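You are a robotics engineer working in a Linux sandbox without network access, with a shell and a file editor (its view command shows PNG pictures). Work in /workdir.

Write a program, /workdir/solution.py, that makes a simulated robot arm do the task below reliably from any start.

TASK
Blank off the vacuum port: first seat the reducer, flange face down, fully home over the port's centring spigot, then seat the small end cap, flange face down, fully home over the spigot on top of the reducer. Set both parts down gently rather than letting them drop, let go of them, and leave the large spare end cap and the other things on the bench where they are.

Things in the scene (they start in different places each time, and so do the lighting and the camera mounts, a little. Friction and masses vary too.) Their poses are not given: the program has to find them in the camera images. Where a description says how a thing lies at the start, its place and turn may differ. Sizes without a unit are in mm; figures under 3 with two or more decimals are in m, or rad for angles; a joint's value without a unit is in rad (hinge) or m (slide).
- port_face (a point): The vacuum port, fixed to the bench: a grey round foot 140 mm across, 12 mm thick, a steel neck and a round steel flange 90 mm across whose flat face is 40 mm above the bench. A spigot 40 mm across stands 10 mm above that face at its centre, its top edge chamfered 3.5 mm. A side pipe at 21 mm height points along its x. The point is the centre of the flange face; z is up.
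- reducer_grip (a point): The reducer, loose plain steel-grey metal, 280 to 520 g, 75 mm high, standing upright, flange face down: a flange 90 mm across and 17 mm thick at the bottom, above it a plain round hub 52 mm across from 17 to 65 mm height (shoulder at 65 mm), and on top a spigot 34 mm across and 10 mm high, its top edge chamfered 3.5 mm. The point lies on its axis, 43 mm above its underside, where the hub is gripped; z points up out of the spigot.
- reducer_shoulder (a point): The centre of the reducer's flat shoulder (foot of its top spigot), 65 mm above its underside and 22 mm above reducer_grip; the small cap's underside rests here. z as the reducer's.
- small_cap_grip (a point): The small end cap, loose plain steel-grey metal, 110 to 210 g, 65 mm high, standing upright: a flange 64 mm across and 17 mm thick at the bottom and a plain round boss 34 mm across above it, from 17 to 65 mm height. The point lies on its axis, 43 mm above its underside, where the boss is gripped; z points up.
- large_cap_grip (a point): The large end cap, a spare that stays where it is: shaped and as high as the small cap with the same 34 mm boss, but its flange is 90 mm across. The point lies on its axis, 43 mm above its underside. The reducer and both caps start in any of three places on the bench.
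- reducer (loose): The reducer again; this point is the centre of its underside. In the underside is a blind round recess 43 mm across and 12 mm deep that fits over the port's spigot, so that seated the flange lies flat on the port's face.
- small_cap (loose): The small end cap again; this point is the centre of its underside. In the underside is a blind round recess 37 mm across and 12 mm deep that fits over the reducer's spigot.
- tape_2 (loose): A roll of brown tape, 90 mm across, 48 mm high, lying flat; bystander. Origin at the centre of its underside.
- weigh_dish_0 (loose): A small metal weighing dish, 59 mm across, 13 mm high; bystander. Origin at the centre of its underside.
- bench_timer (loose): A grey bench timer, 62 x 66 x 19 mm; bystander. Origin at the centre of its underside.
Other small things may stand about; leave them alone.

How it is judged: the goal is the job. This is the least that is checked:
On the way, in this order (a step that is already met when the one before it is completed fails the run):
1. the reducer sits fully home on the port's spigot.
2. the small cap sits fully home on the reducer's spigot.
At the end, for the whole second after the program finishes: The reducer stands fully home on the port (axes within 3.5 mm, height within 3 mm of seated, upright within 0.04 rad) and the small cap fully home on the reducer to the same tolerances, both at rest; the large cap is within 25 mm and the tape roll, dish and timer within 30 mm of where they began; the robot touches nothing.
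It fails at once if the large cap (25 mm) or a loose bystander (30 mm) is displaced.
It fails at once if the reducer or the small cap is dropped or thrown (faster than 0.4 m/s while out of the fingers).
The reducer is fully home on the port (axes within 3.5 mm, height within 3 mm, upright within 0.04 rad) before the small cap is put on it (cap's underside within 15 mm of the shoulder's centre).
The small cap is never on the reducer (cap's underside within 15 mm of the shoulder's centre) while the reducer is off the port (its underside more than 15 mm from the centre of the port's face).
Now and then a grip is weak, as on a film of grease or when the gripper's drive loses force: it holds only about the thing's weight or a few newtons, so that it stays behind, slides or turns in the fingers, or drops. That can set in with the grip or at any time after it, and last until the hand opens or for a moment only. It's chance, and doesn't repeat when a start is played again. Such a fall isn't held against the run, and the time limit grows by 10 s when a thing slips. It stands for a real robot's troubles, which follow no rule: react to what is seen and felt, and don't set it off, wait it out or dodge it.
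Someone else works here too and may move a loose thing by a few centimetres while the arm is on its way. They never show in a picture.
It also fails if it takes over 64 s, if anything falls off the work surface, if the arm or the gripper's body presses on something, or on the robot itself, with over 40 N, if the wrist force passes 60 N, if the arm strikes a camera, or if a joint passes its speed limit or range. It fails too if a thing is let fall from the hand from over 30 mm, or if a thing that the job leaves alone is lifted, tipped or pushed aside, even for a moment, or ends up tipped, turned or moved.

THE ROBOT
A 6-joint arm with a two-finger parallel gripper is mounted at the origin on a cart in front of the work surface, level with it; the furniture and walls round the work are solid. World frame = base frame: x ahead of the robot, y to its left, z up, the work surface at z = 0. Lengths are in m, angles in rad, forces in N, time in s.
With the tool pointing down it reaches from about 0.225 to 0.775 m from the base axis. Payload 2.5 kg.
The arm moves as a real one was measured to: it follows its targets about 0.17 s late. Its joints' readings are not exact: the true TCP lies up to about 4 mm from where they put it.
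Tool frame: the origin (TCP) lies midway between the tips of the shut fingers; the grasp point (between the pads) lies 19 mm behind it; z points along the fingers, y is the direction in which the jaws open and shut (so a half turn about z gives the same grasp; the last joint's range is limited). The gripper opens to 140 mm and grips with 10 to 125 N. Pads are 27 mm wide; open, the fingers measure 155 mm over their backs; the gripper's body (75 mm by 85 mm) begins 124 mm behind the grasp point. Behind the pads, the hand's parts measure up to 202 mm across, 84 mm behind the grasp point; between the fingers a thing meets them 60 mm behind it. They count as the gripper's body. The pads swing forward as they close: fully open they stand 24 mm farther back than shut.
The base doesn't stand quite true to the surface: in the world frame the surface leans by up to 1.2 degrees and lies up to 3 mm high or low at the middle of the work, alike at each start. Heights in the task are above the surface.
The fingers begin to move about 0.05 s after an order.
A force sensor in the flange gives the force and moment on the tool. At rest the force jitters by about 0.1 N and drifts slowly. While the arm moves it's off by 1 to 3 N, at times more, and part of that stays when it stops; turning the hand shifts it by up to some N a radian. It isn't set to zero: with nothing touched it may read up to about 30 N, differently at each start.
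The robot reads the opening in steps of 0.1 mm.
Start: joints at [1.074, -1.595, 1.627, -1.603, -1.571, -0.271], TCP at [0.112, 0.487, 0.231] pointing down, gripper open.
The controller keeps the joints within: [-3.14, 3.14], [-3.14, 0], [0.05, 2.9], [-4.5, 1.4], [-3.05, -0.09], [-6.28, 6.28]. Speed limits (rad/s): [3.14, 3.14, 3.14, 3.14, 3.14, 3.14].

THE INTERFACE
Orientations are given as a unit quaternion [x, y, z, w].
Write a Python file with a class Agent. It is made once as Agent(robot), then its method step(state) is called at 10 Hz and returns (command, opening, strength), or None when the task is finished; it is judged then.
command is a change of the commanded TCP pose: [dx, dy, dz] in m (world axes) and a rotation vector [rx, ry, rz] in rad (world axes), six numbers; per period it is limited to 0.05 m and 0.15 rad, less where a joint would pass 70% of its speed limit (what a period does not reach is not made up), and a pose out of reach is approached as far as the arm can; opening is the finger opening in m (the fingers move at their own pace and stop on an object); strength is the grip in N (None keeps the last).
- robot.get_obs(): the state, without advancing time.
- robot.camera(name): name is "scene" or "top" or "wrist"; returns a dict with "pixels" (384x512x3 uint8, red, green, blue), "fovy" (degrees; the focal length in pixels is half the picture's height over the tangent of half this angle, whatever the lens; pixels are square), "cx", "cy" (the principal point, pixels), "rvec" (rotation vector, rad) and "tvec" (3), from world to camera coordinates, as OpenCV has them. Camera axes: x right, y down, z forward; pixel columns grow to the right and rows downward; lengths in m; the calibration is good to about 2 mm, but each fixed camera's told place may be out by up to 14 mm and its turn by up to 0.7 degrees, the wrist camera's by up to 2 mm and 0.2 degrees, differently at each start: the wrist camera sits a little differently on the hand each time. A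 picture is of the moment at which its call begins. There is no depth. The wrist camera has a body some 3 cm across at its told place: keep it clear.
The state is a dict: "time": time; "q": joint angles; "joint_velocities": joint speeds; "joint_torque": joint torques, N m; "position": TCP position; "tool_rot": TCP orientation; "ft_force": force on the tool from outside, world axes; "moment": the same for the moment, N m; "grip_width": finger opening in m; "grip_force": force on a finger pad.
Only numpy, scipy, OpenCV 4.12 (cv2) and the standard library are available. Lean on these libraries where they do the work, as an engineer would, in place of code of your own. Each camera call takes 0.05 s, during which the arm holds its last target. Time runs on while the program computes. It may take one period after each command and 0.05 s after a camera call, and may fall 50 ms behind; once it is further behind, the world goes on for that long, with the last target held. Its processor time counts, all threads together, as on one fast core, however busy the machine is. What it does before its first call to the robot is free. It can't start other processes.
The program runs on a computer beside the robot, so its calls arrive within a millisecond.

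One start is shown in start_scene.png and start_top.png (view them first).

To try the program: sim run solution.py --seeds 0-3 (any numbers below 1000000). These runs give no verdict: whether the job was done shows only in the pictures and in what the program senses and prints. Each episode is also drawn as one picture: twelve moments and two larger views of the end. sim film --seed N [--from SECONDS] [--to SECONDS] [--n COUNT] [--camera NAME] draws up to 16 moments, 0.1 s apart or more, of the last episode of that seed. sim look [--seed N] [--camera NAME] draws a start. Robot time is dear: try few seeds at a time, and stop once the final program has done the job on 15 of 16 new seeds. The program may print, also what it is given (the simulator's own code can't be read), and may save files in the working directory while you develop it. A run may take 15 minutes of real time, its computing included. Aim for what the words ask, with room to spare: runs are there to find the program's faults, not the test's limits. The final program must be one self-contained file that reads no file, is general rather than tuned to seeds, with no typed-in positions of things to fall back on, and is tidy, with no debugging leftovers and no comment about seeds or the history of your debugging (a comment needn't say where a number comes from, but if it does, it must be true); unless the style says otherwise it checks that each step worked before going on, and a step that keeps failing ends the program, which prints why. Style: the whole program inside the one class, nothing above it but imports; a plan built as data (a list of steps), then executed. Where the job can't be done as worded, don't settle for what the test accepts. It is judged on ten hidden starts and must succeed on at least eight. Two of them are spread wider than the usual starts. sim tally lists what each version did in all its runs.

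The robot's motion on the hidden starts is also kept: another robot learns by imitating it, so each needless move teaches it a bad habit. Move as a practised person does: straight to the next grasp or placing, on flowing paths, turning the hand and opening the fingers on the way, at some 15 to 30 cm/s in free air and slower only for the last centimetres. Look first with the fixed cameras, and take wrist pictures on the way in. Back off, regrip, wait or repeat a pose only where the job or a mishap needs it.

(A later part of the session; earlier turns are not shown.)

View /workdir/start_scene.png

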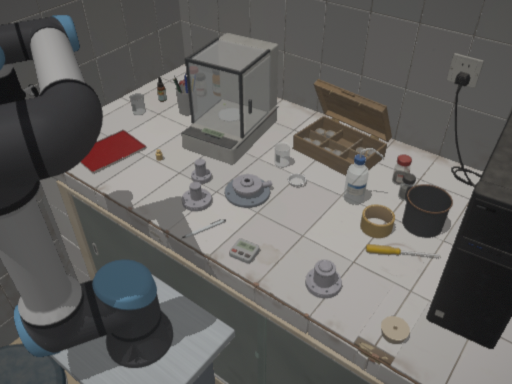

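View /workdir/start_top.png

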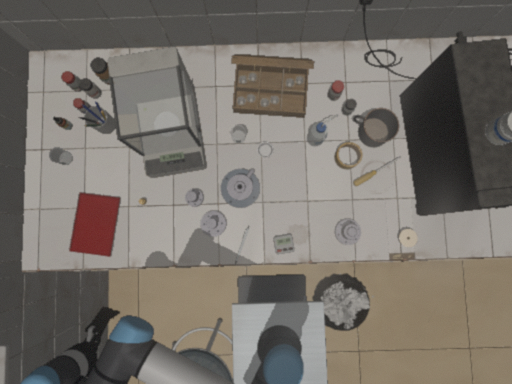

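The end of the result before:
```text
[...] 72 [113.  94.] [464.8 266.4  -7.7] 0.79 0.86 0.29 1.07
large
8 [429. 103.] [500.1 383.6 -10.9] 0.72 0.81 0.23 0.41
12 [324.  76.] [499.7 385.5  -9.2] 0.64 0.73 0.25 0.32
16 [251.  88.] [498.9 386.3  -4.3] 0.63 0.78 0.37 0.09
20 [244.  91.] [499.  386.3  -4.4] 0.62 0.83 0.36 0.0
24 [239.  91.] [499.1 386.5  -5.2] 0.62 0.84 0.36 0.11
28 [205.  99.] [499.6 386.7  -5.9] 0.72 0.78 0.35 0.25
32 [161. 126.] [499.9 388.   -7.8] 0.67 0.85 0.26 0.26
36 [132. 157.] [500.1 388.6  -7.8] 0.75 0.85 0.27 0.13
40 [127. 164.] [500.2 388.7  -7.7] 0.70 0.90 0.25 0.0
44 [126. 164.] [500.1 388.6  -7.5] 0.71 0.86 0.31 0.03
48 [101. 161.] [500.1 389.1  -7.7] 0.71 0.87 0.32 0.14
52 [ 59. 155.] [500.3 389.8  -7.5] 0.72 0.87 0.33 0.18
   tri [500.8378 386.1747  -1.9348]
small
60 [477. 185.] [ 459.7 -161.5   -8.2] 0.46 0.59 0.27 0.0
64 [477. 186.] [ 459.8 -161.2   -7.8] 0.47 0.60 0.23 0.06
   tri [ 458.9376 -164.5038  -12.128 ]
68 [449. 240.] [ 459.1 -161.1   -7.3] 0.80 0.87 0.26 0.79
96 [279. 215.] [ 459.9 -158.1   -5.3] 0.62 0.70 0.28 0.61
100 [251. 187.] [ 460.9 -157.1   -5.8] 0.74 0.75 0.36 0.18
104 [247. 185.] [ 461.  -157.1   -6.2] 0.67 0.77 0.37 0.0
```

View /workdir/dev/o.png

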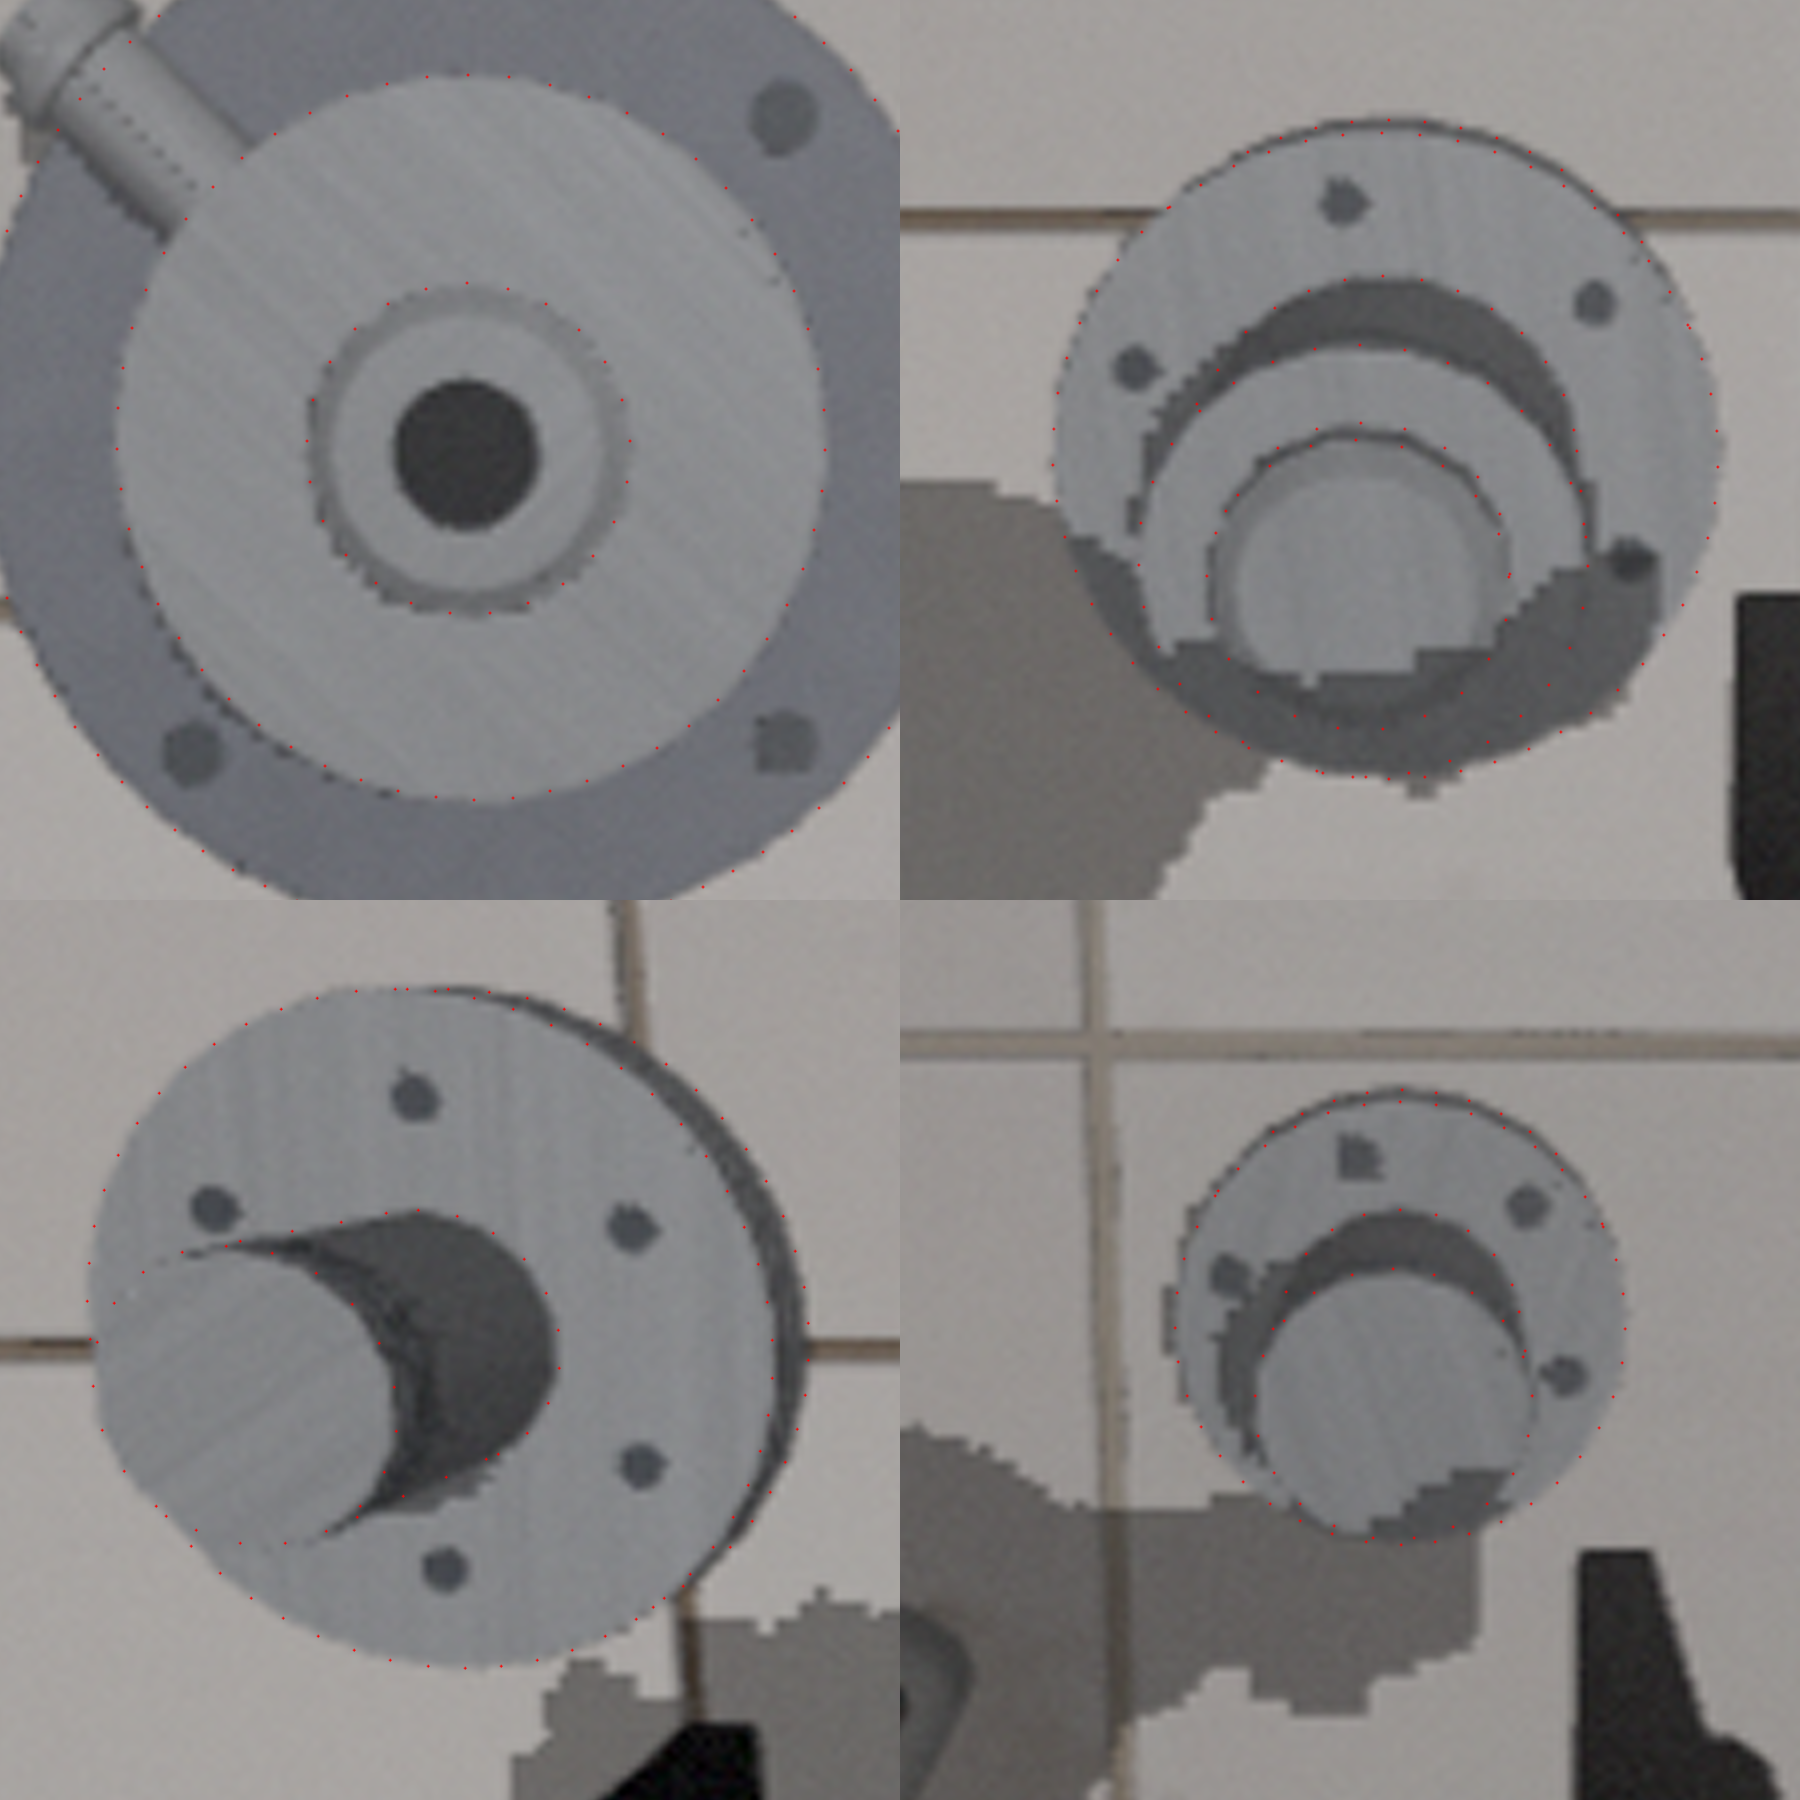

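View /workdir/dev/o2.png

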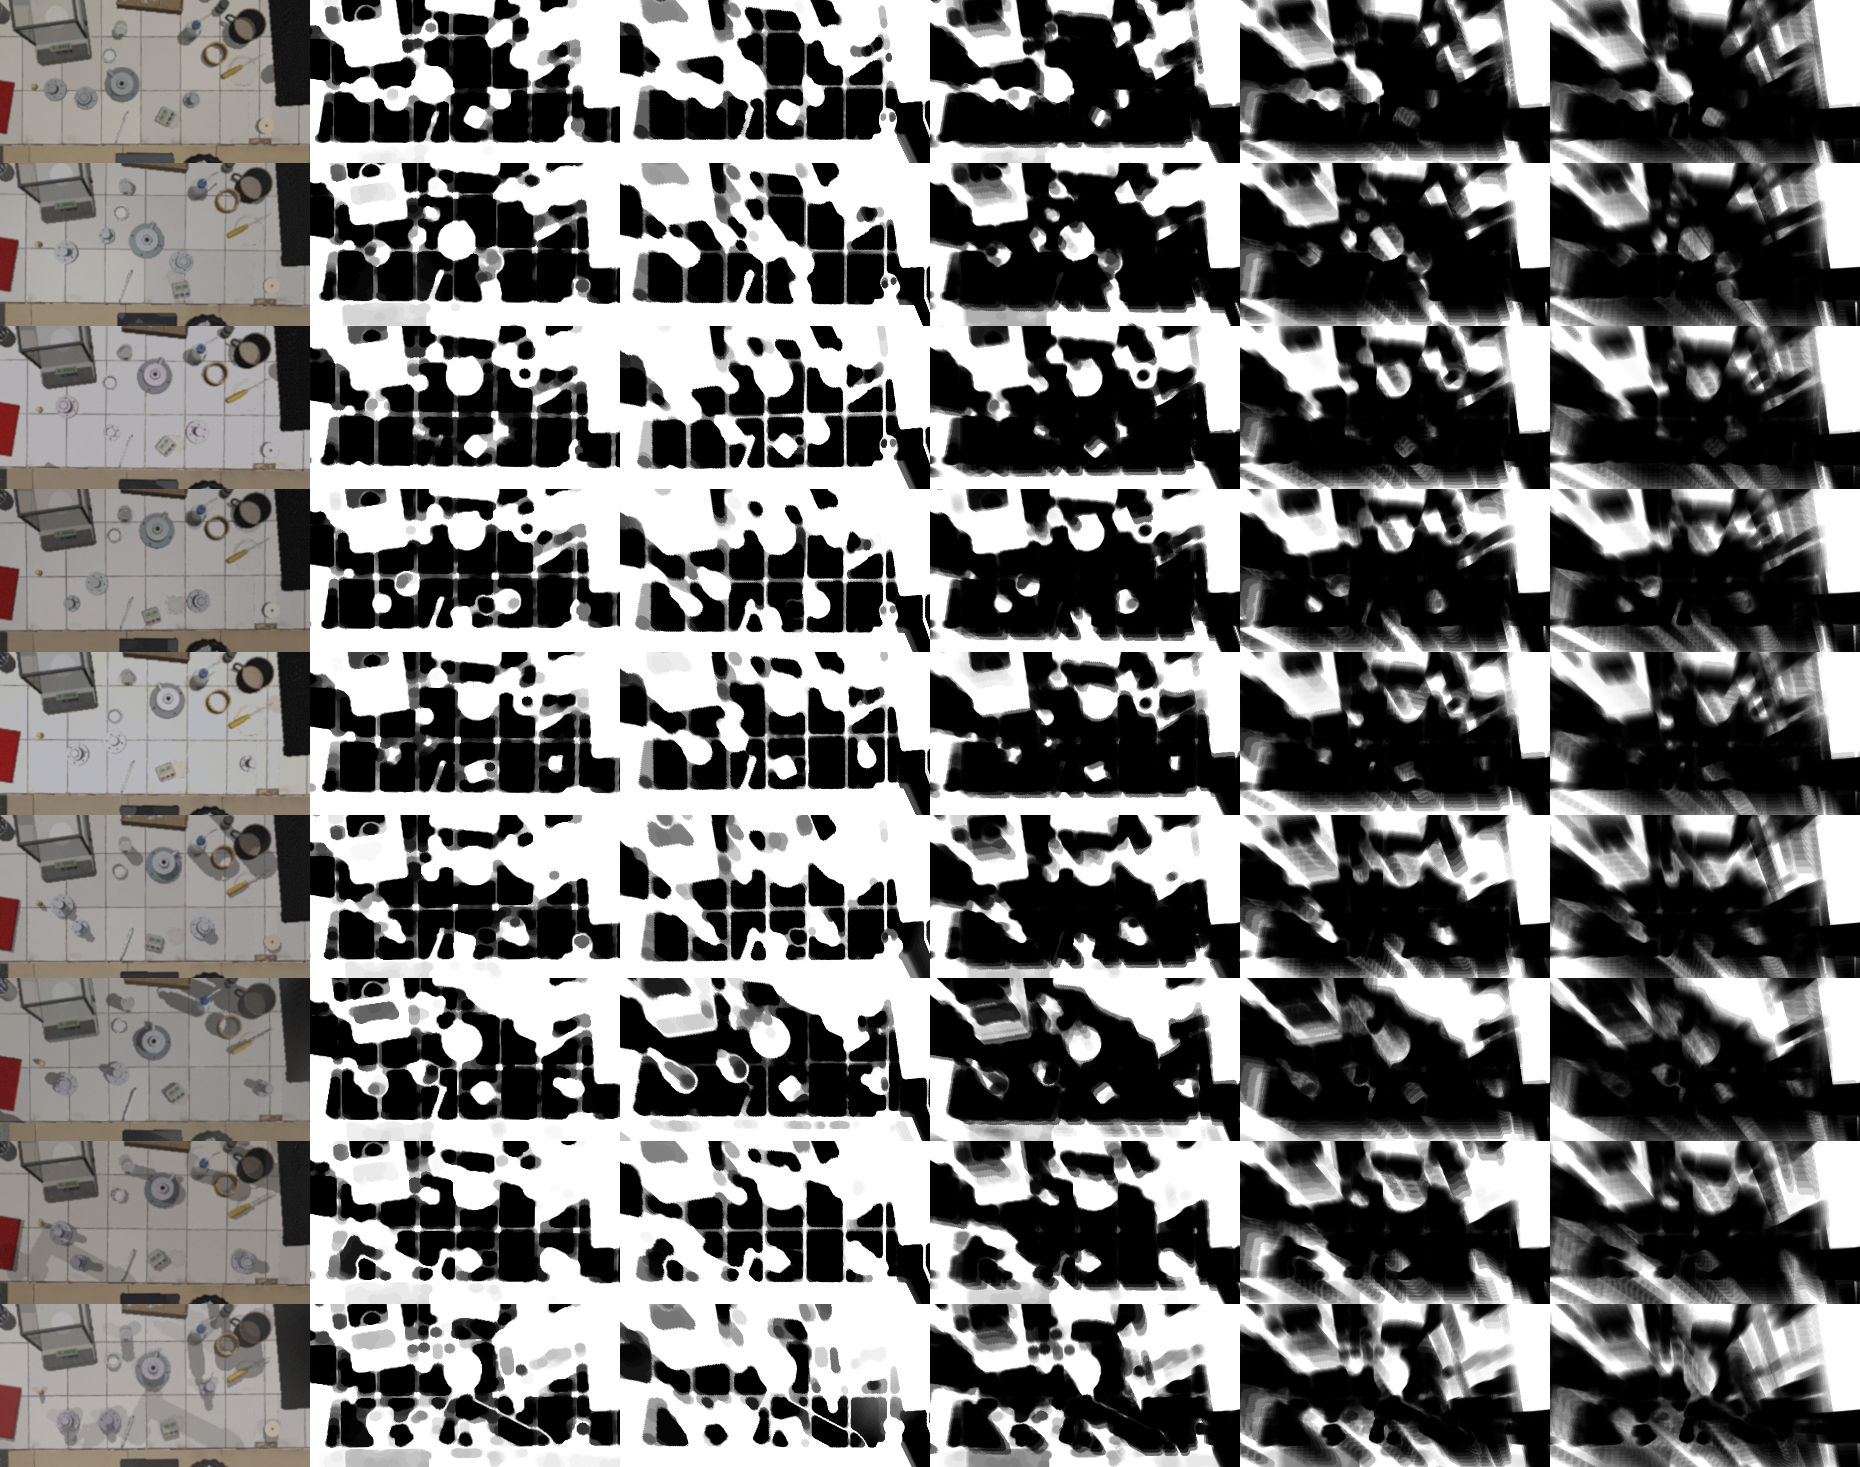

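```bash
cd /workdir; cat > solution.py <<'E'
import itertools

import cv2
import numpy as np
from scipy.optimize import least_squares
from scipy.spatial.transform import Rotation


class Agent:
    """Seats the reducer on the vacuum port, then the small cap on the reducer.

    Things are found by matching the edges of their known shapes: roughly in the
    fixed cameras, then finely in wrist pictures taken on the way in. The pose of
    a thing is a 2x3 array: the centre of its underside, and its axis.

    Each step of the plan is a generator that yields robot commands and returns
    None if it worked, or else the reason why it did not.
    """

    # Stacked cylinders (radius, bottom, top); one without height is just a rim.
    SHAPES = {
        "port": [(.070, 0, .012), (.045, .024, .040), (.020, .040, .0465),
                 (.0165, .050, .050), (.009, .050, .050)],
        "reducer": [(.045, 0, .017), (.026, .017, .065), (.017, .065, .0715),
                    (.0135, .075, .075)],
        "small cap": [(.032, 0, .017), (.017, .017, .065)],
        "large cap": [(.045, 0, .017), (.017, .017, .065)],
    }
    PARTS = ("reducer", "small cap", "large cap")
    SEAT_HEIGHT = {"port": .040, "reducer": .065}
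    UP = np.array([0., 0., 1.])

    CELL = .004          # grid of the bench maps
    TIP_HEIGHT = .027    # TCP above the underside of a gripped part
    JAW_PLAY = .032      # opening beyond the gripped diameter
    GRIP = 40.
    SPEED = .28
    ACCELERATION = .5
    TURN_RATE = .9
    BEND = .045          # height over which a path bends between upright and level
    HOVER = .015         # height above the seat from which a part is felt home
    ATTEMPTS = 4

    def __init__(self, robot):
        cv2.setNumThreads(1)
        self.robot = robot
        x, y = np.meshgrid(np.arange(.20, .84, self.CELL), np.arange(-.62, .62, self.CELL),
                           indexing="ij")
        self.bench = np.dstack([x, y, np.zeros_like(x)])
        self.clutter = None      # per bench cell: how likely something stands there
        self.poses = {}          # world poses of the things
        self.seen_at = {}        # when the wrist camera last saw each thing
        self.held = None         # pose of the gripped part in the tool frame
        self.state = None
        self.position = self.rotation = self.opening = None     # as commanded
        self.plan = [
            # step, arguments, step to go back to if it fails
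            (self.survey, (), 0),
            (self.pick, ("reducer", "port"), 1),
            (self.seat, ("reducer", "port"), 1),
            (self.release, ("reducer", "port"), 1),
            (self.pick, ("small cap", "reducer"), 4),
            (self.seat, ("small cap", "reducer"), 4),
            (self.release, ("small cap", "reducer"), 4),
            (self.withdraw, ("small cap", "reducer"), 4),
        ]
        self.commands = self.execute()

    def step(self, state):
        self.state = state
        if self.position is None:
            self.position, self.rotation = self.tool()
            self.opening = state["grip_width"]
        return next(self.commands, None)

    def execute(self):
        failures = [0] * len(self.plan)
        index = 0
        while index < len(self.plan):
            action, arguments, fallback = self.plan[index]
            reason = yield from action(*arguments)
            if reason is None:
                index += 1
                continue
            failures[index] += 1
            if failures[index] == self.ATTEMPTS:
                print(f"Stopping: '{action.__name__}' keeps failing: {reason}.")
                return
            print(f"'{action.__name__}' failed: {reason}. Trying again.")
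            index = fallback
        print("The reducer and the small cap are seated.")

    # ------------------------------------------------------------------ steps

    def survey(self):
        """Find the port, the three parts and the clutter with the fixed cameras."""
        top, scene = self.view("top"), self.view("scene")
        above, aside = self.match_map("port", top), self.match_map("port", scene)
        score, port = self.peaks(above + cv2.dilate(aside, self.disc(29)), 1)[0]
        # The two cameras' errors are averaged by making them agree on the port.
        twin = self.peaks(np.where(self.near(port, .06), aside, -1), 1)[0][1]
        middle = (port + twin) / 2
        top["eye"] += middle - port
        scene["eye"] += middle - twin

        candidates = []
        for name in self.PARTS:
            match = self.match_map(name, top) + cv2.dilate(self.match_map(name, scene), self.disc(9))
            candidates.append(self.peaks(np.where(self.near(middle, .095), -1, match), 5))
        layouts = [layout for layout in itertools.product(*candidates)
                   if all(np.linalg.norm(a[1] - b[1]) > .07
                          for a, b in itertools.combinations(layout, 2))]
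        best = max(layouts, key=lambda layout: sum(peak[0] for peak in layout))
        for name, (score, place) in zip(("port", *self.PARTS), ((score, middle), *best)):
            if score < .5:
                yield self.command()
                return f"the fixed cameras do not show the {name}"
            self.poses[name] = np.array([place, self.UP])
        self.clutter = self.clutter_map([top, scene])

    def pick(self, part, base):
        """Go to the part, following it with the wrist camera, and grip it."""
        if self.held is not None:
            return None
        if part not in self.poses:
            if not (yield from self.search(part, base)):
                return f"the {part} cannot be found standing anywhere"
        if self.is_home(part, base):
            return None
        diameter = 2 * self.SHAPES[part][1][0]
        self.opening = diameter + self.JAW_PLAY
        level = self.choose_turn(self.poses[part][0])

        def goal():
            origin, axis = self.poses[part]
            return origin + self.TIP_HEIGHT * axis, self.lean(axis) * level

        def watch(view):
            self.follow(part, view, .07)

        reason = yield from self.travel(goal, part, watch, self.clear_height(), .105)
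        if reason:
            self.lose(part)
            return reason
        yield from self.settle(.003)
        self.opening = 0.
        for _ in range(10):
            width = self.state["grip_width"]
            yield self.command()
            if self.state["grip_force"] > 1 and abs(self.state["grip_width"] - width) < .004:
                break
        if abs(self.state["grip_width"] - diameter) > .005:
            self.lose(part)
            return f"the fingers did not close on the {part}"
        position, rotation = self.tool()
        self.held = rotation.inv().apply(self.poses[part] - [position, np.zeros(3)])
        self.follow_held(part, self.view("wrist"), gain=1.)

    def seat(self, part, base):
        """Carry the part over the spigot and lower it until it bears on its seat."""
        if self.held is None:
            return None
        level = self.choose_turn(self.poses[base][0])
        start, grip = self.held_pose()[0], self.held[0].copy()

        def goal():
            rotation = self.lean(level.apply(self.held[1])).inv() * level
            return self.seat_point(base) + self.HOVER * self.UP - rotation.apply(self.held[0]), rotation

        def watch(view):
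            self.follow_held(part, view)
            self.follow(base, view, .04, cover=part)

        def mishap():
            if self.state["grip_width"] < .025:
                return f"the {part} slipped out of the fingers"
            if self.held[0, 2] - grip[2] > .010 and np.linalg.norm(self.poses[part][0] - start) < .006:
                return f"the {part} stayed behind"

        reason = yield from self.travel(goal, base, watch, max(self.clear_height(), .122),
                                        self.BEND, mishap)
        reason = reason or (yield from self.feel_home(part, base, mishap))
        if mishap():
            self.lose(part)
        return reason

    def release(self, part, base):
        """Open the fingers and see that the part stands fully home."""
        self.held = None
        self.opening = 2 * self.SHAPES[part][1][0] + self.JAW_PLAY
        for _ in range(10):
            yield self.command()
            if self.state["grip_width"] > self.opening - self.JAW_PLAY / 2:
                break
        else:
            return "the fingers do not open"
        return self.inspect(part, base)

    def withdraw(self, part, base):
        """Lift the hand clear of the finished stack."""
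        end = self.position + .07 * self.UP, self.rotation
        yield from self.travel(lambda: end)
        yield from self.settle(.005)
        return self.inspect(part, base)

    # ------------------------------------------------------ checks and recovery

    def seat_point(self, base):
        origin, axis = self.poses[base]
        return origin + self.SEAT_HEIGHT[base] * axis

    def is_home(self, part, base):
        origin, axis = self.poses[part]
        gap = origin - self.seat_point(base)
        return np.hypot(*gap[:2]) < .005 and abs(gap[2]) < .005 and np.hypot(*axis[:2]) < .06

    def inspect(self, part, base):
        if not self.follow(part, self.view("wrist"), .02):
            self.lose(part)
            return f"the {part} is not where it was put"
        if not self.is_home(part, base):
            return f"the {part} is not fully home on the {base}"

    def lose(self, part):
        """Give up the grip and what is known of the part's pose."""
        self.held = None
        self.opening = 2 * self.SHAPES[part][1][0] + self.JAW_PLAY
        self.poses.pop(part)
        self.seen_at.pop(part, None)

    def search(self, part, base):
        """Look for a lost part from where the hand is, then from higher up."""
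        for height in (None, .25):
            if height:
                end = np.r_[self.position[:2], height], self.choose_turn(self.position)
                yield from self.travel(lambda: end)
            yield self.command()
            yield from self.settle(.003)
            view = self.view("wrist")
            guesses = [self.best_match(part, view, np.array([self.seat_point(base), self.UP]),
                                       self.offsets(.03, .002))]
            floor = self.poses["port"][0, 2]
            for _, place in self.peaks(self.match_map(part, view, floor, 12), 4):
                guesses.append(np.array([place + floor * self.UP, self.UP]))
            quality, _, pose = max((self.fit(part, view, guess) for guess in guesses),
                                   key=lambda result: result[0])
            if quality > .5:
                self.poses[part] = pose
                return True
        return False

    # ----------------------------------------------------------------- motion

    def tool(self):
        return np.array(self.state["position"]), Rotation.from_quat(self.state["tool_rot"])

    def held_pose(self):
        position, rotation = self.tool()
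        return rotation.apply(self.held) + [position, np.zeros(3)]

    def command(self, position=None, rotation=None):
        """One period's order towards a pose; without one, hold still."""
        move = np.zeros(3) if position is None else self.limit(position - self.position, .048)
        turn = np.zeros(3) if rotation is None else self.limit(
            (rotation * self.rotation.inv()).as_rotvec(), .145)
        self.position = self.position + move
        self.rotation = Rotation.from_rotvec(turn) * self.rotation
        return np.r_[move, turn], self.opening, self.GRIP

    def settle(self, tolerance):
        """Let the lagging arm catch up with its target."""
        for _ in range(6):
            if np.linalg.norm(self.state["position"] - self.position) < tolerance:
                return
            yield self.command()

    def clear_height(self):
        """TCP height at which to leave the present place."""
        tops = [pose[0, 2] + self.SHAPES[name][-1][2] for name, pose in self.poses.items()
                if np.linalg.norm(pose[0, :2] - self.position[:2]) < .05]
        return max(tops, default=.075) + self.BEND

    def choose_turn(self, place):
        """The downward hand orientation that keeps fingers and camera clear with little turning."""
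        camera_side = self.rotation.apply([1, 0, 0])
        present = np.arctan2(camera_side[1], camera_side[0])
        yaws = np.arange(-1.9, 1.9, .05)
        hands = Rotation.from_euler("xz", np.c_[np.full_like(yaws, np.pi), yaws])
        around = self.near(place, .2)
        cells, clutter = self.bench[around][:, :2], self.clutter[around]
        # With the camera facing ahead, the hand hides least of the bench to either side.
        cost = .02 * (yaws - present) ** 2 + .04 * yaws ** 2
        for corner in ([0, .08, 0], [0, -.08, 0], [.08, .02, 0]):
            spot = (place + hands.apply(corner))[:, :2]
            weight = np.exp(-((spot[:, None] - cells) ** 2).sum(2) / .04 ** 2)
            cost += weight @ clutter / (weight.sum(1) + 1)
        for name in self.PARTS:
            gap = (self.poses[name][0] - place)[:2] if name in self.poses else np.zeros(2)
            if np.linalg.norm(gap) > .05:
                for finger in ([0, .07, 0], [0, -.07, 0]):
                    cost += .6 * np.exp(-((hands.apply(finger)[:, :2] - gap) ** 2).sum(1) / .05 ** 2)
        return hands[int(cost.argmin())]

    def arch(self, start, end, leave, arrive):
        """Points of a path from start to end, rounding the corners at leave and arrive."""
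        t = np.linspace(0, 1, 12)[:, None]
        across = self.limit((arrive - leave) / 2, .08)
        first = leave + (1 - t) ** 2 * self.limit(start - leave, self.BEND) + t ** 2 * across
        second = arrive - (1 - t) ** 2 * across + t ** 2 * self.limit(end - arrive, self.BEND)
        return np.vstack([start, first, second, end])

    def travel(self, goal, target=None, watch=None, leave_height=0., approach=0., mishap=None):
        """Flow up, across and down to goal(), which wrist pictures of the target keep correcting.

        The straight end of the approach is entered only once the target has been
        seen and the path has caught up with it.
        """
        start, start_rotation = self.position, self.rotation
        aim = goal()[0]
        if np.linalg.norm((aim - start)[:2]) < .008:
            leave_height, approach = 0., np.clip(start[2] - aim[2], 0, approach)
        leave = np.r_[start[:2], max(start[2], leave_height)]
        progress = speed = waited = 0.
        while True:
            period = .1
            lifting = self.held is not None and np.linalg.norm(self.state["position"] - start) < .06
            if watch and (lifting or np.linalg.norm((aim - self.position)[:2]) < .22):
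                watch(self.view("wrist"))
                period = .15
            if mishap and mishap():
                return mishap()
            end, end_rotation = goal()
            aim = aim + self.limit(end - aim, .1 * period)
            path = self.arch(start, aim, leave, aim - end_rotation.apply([0, 0, approach]))
            length = np.r_[0, np.cumsum(np.linalg.norm(np.diff(path, axis=0), axis=1) + 1e-9)]
            knots = np.arange(len(path))
            done = np.interp(progress, knots, length)

            age = self.state["time"] - self.seen_at.get(target, -np.inf)
            seen = target is None or age < (.5 if self.held is None else np.inf)
            ready = seen and np.linalg.norm(end - aim) < .002
            left = max((length[-1] if ready else length[-2]) - done, 0)
            turn = (end_rotation * start_rotation.inv()).as_rotvec()
            turning = length[1], max(length[-6], length[1] + .001)
            braking = self.ACCELERATION * period / 2
            speed = min(self.SPEED, speed + self.ACCELERATION * period,
                        np.sqrt(braking ** 2 + 1.2 * self.ACCELERATION * left) - braking + .02)
            if turning[0] <= done < turning[1]:
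                speed = min(speed, self.TURN_RATE * np.ptp(turning) / (np.linalg.norm(turn) + 1e-6))
            done += min(speed * period, left)
            progress = np.interp(done, length, knots)
            point = np.array([np.interp(done, length, axis) for axis in path.T])
            rotation = Rotation.from_rotvec(turn * np.interp(done, turning, (0, 1))) * start_rotation
            yield self.command(point, rotation)
            if ready and done > length[-1] - 1e-6:
                return None
            waited += period if left < 1e-6 else 0
            if waited > .8:
                return f"the wrist camera does not show the {target}"

    def feel_home(self, part, base, mishap):
        """Lower the held part, giving way sideways to the chamfer, until it bears."""
        unloaded = []
        stuck = 0
        for _ in range(50):
            if mishap():
                return mishap()
            self.poses[part] = self.held_pose()
            height = (self.poses[part][0] - self.seat_point(base))[2]
            if height > .012 or not unloaded:
                unloaded.append(self.state["ft_force"])
            force = self.state["ft_force"] - np.median(unloaded[-3:], axis=0)
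            lag = self.state["position"][2] - self.position[2]
            side = force * [1, 1, 0]
            move = self.limit(1e-4 * (side - self.limit(side, 2.)), .0006)
            if force[2] > 6:
                move[2] = max(lag - .0003, 0)
                if height < .004:
                    yield self.command(self.position + move)
                    return None
                stuck += 1
            else:
                move[2] = -.002 if height - lag > .002 and not stuck else -.0008
            if stuck > 8 or height < -.008:
                break
            yield self.command(self.position + move)
        if height > .004:
            return f"the {part} does not go over the spigot"

    # ----------------------------------------------------------------- vision

    def view(self, camera):
        """Take a picture and prepare its projection and its edge directions."""
        self.state = self.robot.get_obs()
        shot = self.robot.camera(camera)
        pixels = shot["pixels"]
        turn = cv2.Rodrigues(np.asarray(shot["rvec"], float))[0]
        focal = pixels.shape[0] / 2 / np.tan(np.radians(shot["fovy"]) / 2)
        lens = np.array([[focal, 0, shot["cx"]], [0, focal, shot["cy"]], [0, 0, 1]])
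        # Steel and tiles may differ in tint alone, so colour is weighted up.
        red, green, blue = cv2.split(pixels.astype(np.float32))
        grey = (red + green + blue) / 3
        tints = [cv2.GaussianBlur(tint * 680 / (grey + 20), (0, 0), 1.)
                 for tint in (red - blue, green - (red + blue) / 2)]
        layers = [cv2.GaussianBlur(grey, (0, 0), .7 if camera == "wrist" else .4), *tints]
        dx = [cv2.Sobel(layer, -1, 1, 0, scale=1 / 8) for layer in layers]
        dy = [cv2.Sobel(layer, -1, 0, 1, scale=1 / 8) for layer in layers]
        xx, yy, xy = (sum(p * q for p, q in zip(a, b)) for a, b in ((dx, dx), (dy, dy), (dx, dy)))
        noise = 6.
        energy, slope = xx + yy + noise, np.sqrt(dx[0] ** 2 + dy[0] ** 2 + noise)
        return {"pixels": pixels, "matrix": lens @ turn, "eye": -turn.T @ np.asarray(shot["tvec"]),
                "layers": cv2.merge(layers), "black": .22 * np.percentile(grey[::8, ::8], 70),
                "edges": cv2.merge([(xx - yy) / energy, 2 * xy / energy, dx[0] / slope, dy[0] / slope])}

    @staticmethod
    def project(view, points):
        rays = (points - view["eye"]) @ view["matrix"].T
        return rays[..., :2] / rays[..., 2:]

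    def hidden(self, name, pose, points, eye, margin=-2e-4):
        """Which of the points the thing hides from the eye."""
        frame = self.frame(pose[1]).as_matrix()
        rays, points = (eye - points) @ frame + 1e-12, (points - pose[0]) @ frame
        closest = -(points[:, :2] * rays[:, :2]).sum(1) / (rays[:, :2] ** 2).sum(1)
        hidden = np.zeros(len(points), bool)
        for radius, bottom, top in self.SHAPES[name]:
            enter, leave = np.sort((np.array([[bottom], [top]]) - points[:, 2]) / rays[:, 2], axis=0)
            along = np.clip(closest, np.maximum(enter, 0), leave)[:, None]
            hidden |= (leave > 1e-6) & (np.hypot(*(points + along * rays)[:, :2].T) < radius + margin)
        return hidden

    def outline(self, name, pose, view, spacing):
        """Sample the thing's visible edges.

        Returns their offsets from its origin, their normals in the picture, and how
        far each can be trusted to get brighter along its normal (sides are darker).
        """
        frame = self.frame(pose[1]).as_matrix()
        eye = (view["eye"] - pose[0]) @ frame
        distance, aside = np.linalg.norm(eye), np.hypot(*eye[:2])
        rows = []
        for radius, bottom, top in self.SHAPES[name]:
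            angle = np.linspace(0, 2 * np.pi, max(8, int(2 * np.pi * radius / spacing)), endpoint=False)
            outward = np.c_[np.cos(angle), np.sin(angle), 0 * angle]
            tangent = np.c_[-np.sin(angle), np.cos(angle), 0 * angle]
            side_shows = (outward @ eye - radius) / distance * (top - bottom) > .12 * spacing
            rows.append(np.c_[radius * outward + top * self.UP, tangent, .7 * side_shows])
            rows.append(np.c_[radius * outward + bottom * self.UP, -tangent, .5 * side_shows][side_shows])
            if aside > radius:
                for sign in (1, -1):
                    limb = np.arctan2(eye[1], eye[0]) + sign * np.arccos(radius / aside)
                    rows += [[radius * np.cos(limb), radius * np.sin(limb), z, 0, 0, -sign, .5]
                             for z in np.arange(bottom + spacing / 2, top, spacing * distance / aside)]
        rows = np.vstack(rows)
        rows = rows[~self.hidden(name, pose, pose[0] + rows[:, :3] @ frame.T, view["eye"])]
        offsets, tangents = rows[:, :3] @ frame.T, rows[:, 3:6] @ frame.T
        along = self.project(view, pose[0] + offsets + 1e-3 * tangents) - self.project(view, pose[0] + offsets)
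        along /= np.linalg.norm(along, axis=1, keepdims=True)
        return offsets, along[:, ::-1] * [1, -1], rows[:, 6]

    def match(self, name, view, origins, axis):
        """How well the edges fit at each of some nearby origins; flange and top must both fit."""
        offsets, normals, trust = self.outline(name, np.array([origins.mean(0), axis]), view, .010)
        nx, ny = normals.T
        expected = np.c_[(nx * nx - ny * ny) * (1 - trust), 2 * nx * ny * (1 - trust), nx * trust, ny * trust]
        inner = np.linalg.norm(np.cross(offsets, axis), axis=1) < self.SHAPES[name][0][0] - .002
        weights = np.float32([(expected * group[:, None]).ravel() / max(group.sum(), 1)
                              for group in (inner, ~inner)])
        centres = np.float32((origins - view["eye"]) @ view["matrix"].T)
        spokes = np.float32(offsets @ view["matrix"].T)
        x, y, depth = (centres[:, i, None] + spokes[:, i] for i in range(3))
        found = cv2.remap(view["edges"], x / depth, y / depth, cv2.INTER_LINEAR)
        scores = found.reshape(len(origins), -1) @ weights.T
        return (scores.mean(1) + scores.min(1)) / 2

    def best_match(self, name, view, pose, offsets):
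        origins = pose[0] + offsets
        return np.array([origins[self.match(name, view, origins, pose[1]).argmax()], pose[1]])

    def match_map(self, name, view, height=0., tile=32):
        """The match of the upright thing at every bench cell."""
        scores = np.zeros(self.bench.shape[:2], np.float32)
        for i, j in itertools.product(*(range(0, size, tile) for size in scores.shape)):
            cells = self.bench[i:i + tile, j:j + tile] + height * self.UP
            scores[i:i + tile, j:j + tile] = self.match(
                name, view, cells.reshape(-1, 3), self.UP).reshape(cells.shape[:2])
        return scores

    def fit(self, name, view, pose, cover=None):
        """Refine a pose on the picture's edges.

        Returns the share of the unhidden outline that fits, the share that is
        unhidden (by the fingers, the picture's border or the cover), and the pose.
        """
        for reach in (4, 2.5, 1.5):
            offsets, normals, trust = self.outline(name, pose, view, .003)
            spots = self.project(view, pose[0] + offsets)
            steps = np.arange(-reach - 1, reach + 1.1, .5)
            lines = np.float32(spots[:, None] + steps[:, None] * normals[:, None])
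            profile = cv2.remap(view["layers"], lines, None, cv2.INTER_CUBIC) * [1, .5, .5]
            clear = profile[..., 0].min(1) > view["black"]
            if cover:
                clear &= ~self.hidden(cover, self.held_pose(), pose[0] + offsets, view["eye"], .004)
            change = profile[:, 2:] - profile[:, :-2]
            strength = np.linalg.norm(change, axis=2)
            strength[(trust > 0)[:, None] & (change[..., 0] < 0)] *= .25
            peak = strength[:, 1:-1].argmax(1) + 1
            before, at, after = (strength[np.arange(len(peak)), peak + k] for k in (-1, 0, 1))
            good = clear & (at > before) & (at > after) & (at > 2.5)
            if good.sum() < 25:
                return 0., 0., pose
            shift = steps[peak + 1] + .25 * (before - after) / (before - 2 * at + after - 1e-9)
            edges = (spots + shift[:, None] * normals)[good]
            offsets, normals = offsets[good], normals[good]
            hinges = self.frame(pose[1]).as_matrix()[:, :2]

            def misfit(x):
                points = pose[0] + x[:3] + offsets @ cv2.Rodrigues(hinges @ x[3:])[0].T
                return np.r_[((self.project(view, points) - edges) * normals).sum(1), 20 * x[3:]]

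            result = least_squares(misfit, np.zeros(5), loss="cauchy", f_scale=reach / 4,
                                   x_scale=[.001, .001, .003, .02, .02], max_nfev=8)
            pose = np.array([pose[0] + result.x[:3],
                             Rotation.from_rotvec(hinges @ result.x[3:]).apply(pose[1])])
        return (abs(result.fun[:-2]) < .7).sum() / clear.sum(), clear.mean(), pose

    def follow(self, name, view, reach, cover=None):
        """Update a standing thing's pose, looking up to reach away from where it was."""
        known = self.poses[name]
        guess = self.best_match(name, view, known, self.offsets(reach, .002))
        quality, visible, pose = self.fit(name, view, guess, cover)
        jump = name not in self.seen_at or np.linalg.norm(pose[0, :2] - known[0, :2]) > .006
        if quality < (.5 if jump else .4) or visible < (.65 if jump else .4) or self.is_taken(name, pose):
            return False
        self.poses[name] = self.blend(known, pose, 1. if jump else .7 * visible ** 2)
        self.seen_at[name] = self.state["time"]
        return True

    def is_taken(self, name, pose):
        """Whether another thing is known to stand there."""
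        return any(other != name and np.linalg.norm(known[0] - pose[0]) < .03
                   for other, known in self.poses.items())

    def follow_held(self, part, view, gain=.4):
        """Update the part's pose in the hand, where it may slide or turn."""
        position, rotation = self.tool()
        quality, _, pose = self.fit(part, view, self.held_pose())
        slides = rotation.apply(np.mgrid[-.004:.0041:.002, -.004:.0041:.002, -.006:.05:.003].reshape(3, -1).T)
        slid = self.fit(part, view, self.best_match(part, view, self.held_pose(), slides))
        if slid[0] > quality + .05:
            quality, _, pose = slid
        if quality > .4:
            held = rotation.inv().apply(pose - [position, np.zeros(3)])
            moved = np.linalg.norm(held[0] - self.held[0]) > .005
            self.held = self.blend(self.held, held, 1. if moved else gain)
        self.poses[part] = self.held_pose()

    def clutter_map(self, views):
        """Where both fixed cameras show something other than bare bench, parts and port aside."""
        standing = 1.
        for view in views:
            picture = cv2.medianBlur(view["pixels"], 5).astype(np.float32)
            levels = [np.float32(self.project(view, self.bench + z * self.UP)) for z in (.01, .03, .05, .07)]
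            bare = np.median(cv2.remap(picture, levels[0][30:-30, 40:-40], None, cv2.INTER_NEAREST), axis=(0, 1))
            contrast = cv2.morphologyEx(picture, cv2.MORPH_GRADIENT, np.ones((3, 3))).max(2)
            odd = np.maximum(abs(picture - bare).max(2) / .2, contrast / .08) / bare.mean() - .5
            odd = cv2.morphologyEx(odd.clip(0, 1), cv2.MORPH_CLOSE, self.disc(13))
            standing = standing * np.array([cv2.remap(odd, level, None, cv2.INTER_LINEAR) for level in levels])
        clutter = standing.mean(0) ** 2
        for name, pose in self.poses.items():
            clutter[self.near(pose[0], self.SHAPES[name][0][0] + .008)] = 0
        return clutter

    # ---------------------------------------------------------------- helpers

    def near(self, place, radius):
        return np.linalg.norm(self.bench[..., :2] - place[:2], axis=2) < radius

    def peaks(self, scores, count):
        """The best separate (score, place) pairs of a bench map."""
        found = []
        for _ in range(count):
            cell = np.unravel_index(scores.argmax(), scores.shape)
            found.append((scores[cell], self.bench[cell]))
            scores = np.where(self.near(self.bench[cell], .05), -1, scores)
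        return found

    def frame(self, axis):
        """The shortest rotation from upright to the axis."""
        return Rotation.align_vectors(axis, self.UP)[0]

    def lean(self, axis):
        """Like frame, but ignoring a lean as slight as the bench's own."""
        turn = self.frame(axis).as_rotvec()
        return Rotation.from_rotvec(turn * np.interp(np.linalg.norm(turn), (.04, .07), (0, 1)))

    @staticmethod
    def blend(old, new, gain):
        origin, axis = old + gain * (new - old)
        return np.array([origin, axis / np.linalg.norm(axis)])

    @staticmethod
    def limit(vector, size):
        return vector * min(1., size / (np.linalg.norm(vector) + 1e-12))

    @staticmethod
    def offsets(reach, step):
        return np.mgrid[-reach:reach:step, -reach:reach:step, 0:1].reshape(3, -1).T

    @staticmethod
    def disc(size):
        return cv2.getStructuringElement(cv2.MORPH_ELLIPSE, (size, size))
E
cat > dev/tail.py <<'E'

import pickle,time,zlib
Base=Agent
class Agent(Base):
    def __init__(s,r):
        super().__init__(r);s.L=[];s.shots=[];s.fits=[];s.id=None;cam=r.camera
        class W:
            get_obs=staticmethod(r.get_obs)
            @staticmethod
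            def camera(n):
                c=cam(n);s.shots.append((s.state['time'],n,c));return c
        s.robot=W;s.id='%06d'%(time.time_ns()//1000%10**6);print('id',s.id);s.f=open('/workdir/data/log_%s.txt'%s.id,'w',buffering=1)
    def fit(s,name,view,pose,cover=None):
        r=super().fit(name,view,pose,cover);s.fits.append((len(s.shots)-1,name,r))
        h=''
        if s.held is not None and not cover:
            p,R=s.tool();h=' held %.1f %.1f %.1f'%tuple(1e3*R.inv().apply(r[2][0]-p))
        s.f.write('      fit %s q%.2f v%.2f  %.1f %.1f %.1f  ax %.3f %.3f%s\n'%(name,r[0],r[1],*(r[2][0]*1e3),*r[2][1,:2],h));return r
    def inspect(s,part,base):
        r=super().inspect(part,base)
        if part in s.poses:print('t%.1f'%s.state['time'],part,'gap',((s.poses[part][0]-s.seat_point(base))*1e3).round(1),s.poses[part][1,:2].round(3),'q%.2f'%s.fits[-1][2][0])
        return r
    def feel_home(s,part,base,m):
        s.f.write('FEEL\n');t=s.state['time'];p=s.position
        r=yield from super().feel_home(part,base,m)
        print('  feel %.1fs'%(s.state['time']-t),((s.held_pose()[0]-s.seat_point(base))*1e3).round(1));s.f.write('END\n');return r
    def step(s,st):
        r=super().step(st)
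        s.f.write('%.2f p %.1f %.1f %.1f c %.1f %.1f %.1f yaw %.2f F %.1f %.1f %.1f w %.1f g %.1f\n'%(st['time'],*(st['position']*1e3),*(s.position*1e3),s.rotation.as_euler('xyz')[2],*st['ft_force'],st['grip_width']*1e3,st['grip_force']))
        if r is None:pickle.dump((s.shots,s.fits),open('/workdir/data/run_%s.pkl'%s.id,'wb'))
        return r
E
cat > dev/go.sh <<'E'
cd /workdir; cat solution.py dev/tail.py $2 > dev/logged.py; sim run dev/logged.py --seeds $1 | sed 's/peaks (.*limit)//' | grep -v printed:
E
cat > dev/t7.py <<'E'
import sys,pickle,glob,time;sys.path.insert(0,'..')
from solution import *
ims=[]
for f in sorted(glob.glob('../data/start*')):
    d=pickle.load(open(f,'rb'))
    class Rb:
        get_obs=lambda:d['state'];camera=lambda n:d[n]
    a=Agent(Rb);t=time.time();a.step(d['state']);t=time.time()-t
    v=a.view('top');I=cv2.resize(v['pixels'][...,::-1],None,fx=1.3,fy=1.3);P=lambda p:tuple((a.project(v,p)*1.3).astype(int).tolist());y=[]
    for n,c in(('reducer',(0,0,255)),('port',(0,160,0)),('small cap',(255,0,0)),('port',(0,255,255))):
        p=a.poses[n][0];R=a.rotation=a.choose_turn(p);y.append(R.as_euler('xyz')[2])
        cv2.line(I,P(p+R.apply([0,.09,0])),P(p-R.apply([0,.09,0])),c,2);cv2.circle(I,P(p+R.apply([.078,.023,0])),5,c,1)
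    print(round(t,2),np.round(y,2));ims.append(I[120:370,130:580])
cv2.imwrite('o.png',np.vstack([np.hstack(ims[i:i+4]) for i in range(0,28,4)]))
E
cd dev; python3 t7.py | head -8; sh go.sh 1
```

View /workdir/dev/o.png

```text
0.89 [ 0.75 -0.05 -0.2  -0.1 ]
0.88 [ 0.45 -0.6  -0.1  -0.65]
0.85 [0.   0.25 0.25 0.3 ]
0.85 [0.35 0.35 0.05 0.35]
0.92 [-0.55  0.2   0.15  0.25]
0.87 [ 1.45  0.45 -0.55  0.35]
0.82 [0.8  0.35 0.25 0.3 ]
0.8 [ 0.2  0.6 -0.3  0.6]
seed 1: ran (17.14 s, 1.04 s of it while the program computed)
  : {'wrist_N': 11.79, 'joint_speed': 0.21}
    id 614899
    'seat' failed: the reducer stayed behind. Trying again.
      feel 1.0s [0.3 0.  0.4]
    t8.9 reducer gap [-0.   0.   0.6] [-0.012  0.005] q0.80
      feel 1.2s [ 0.3 -0.  -1.1]
    t14.9 small cap gap [ 0.1 -0.  -1.1] [-0.013  0.003] q0.72
    t15.8 small cap gap [ 0.3  0.3 -2.7] [-0.019  0.003] q0.80
    The reducer and the small cap are seated.
seed 1 drawn, picture: /workdir/pics/film_30_1.png
1 run
```

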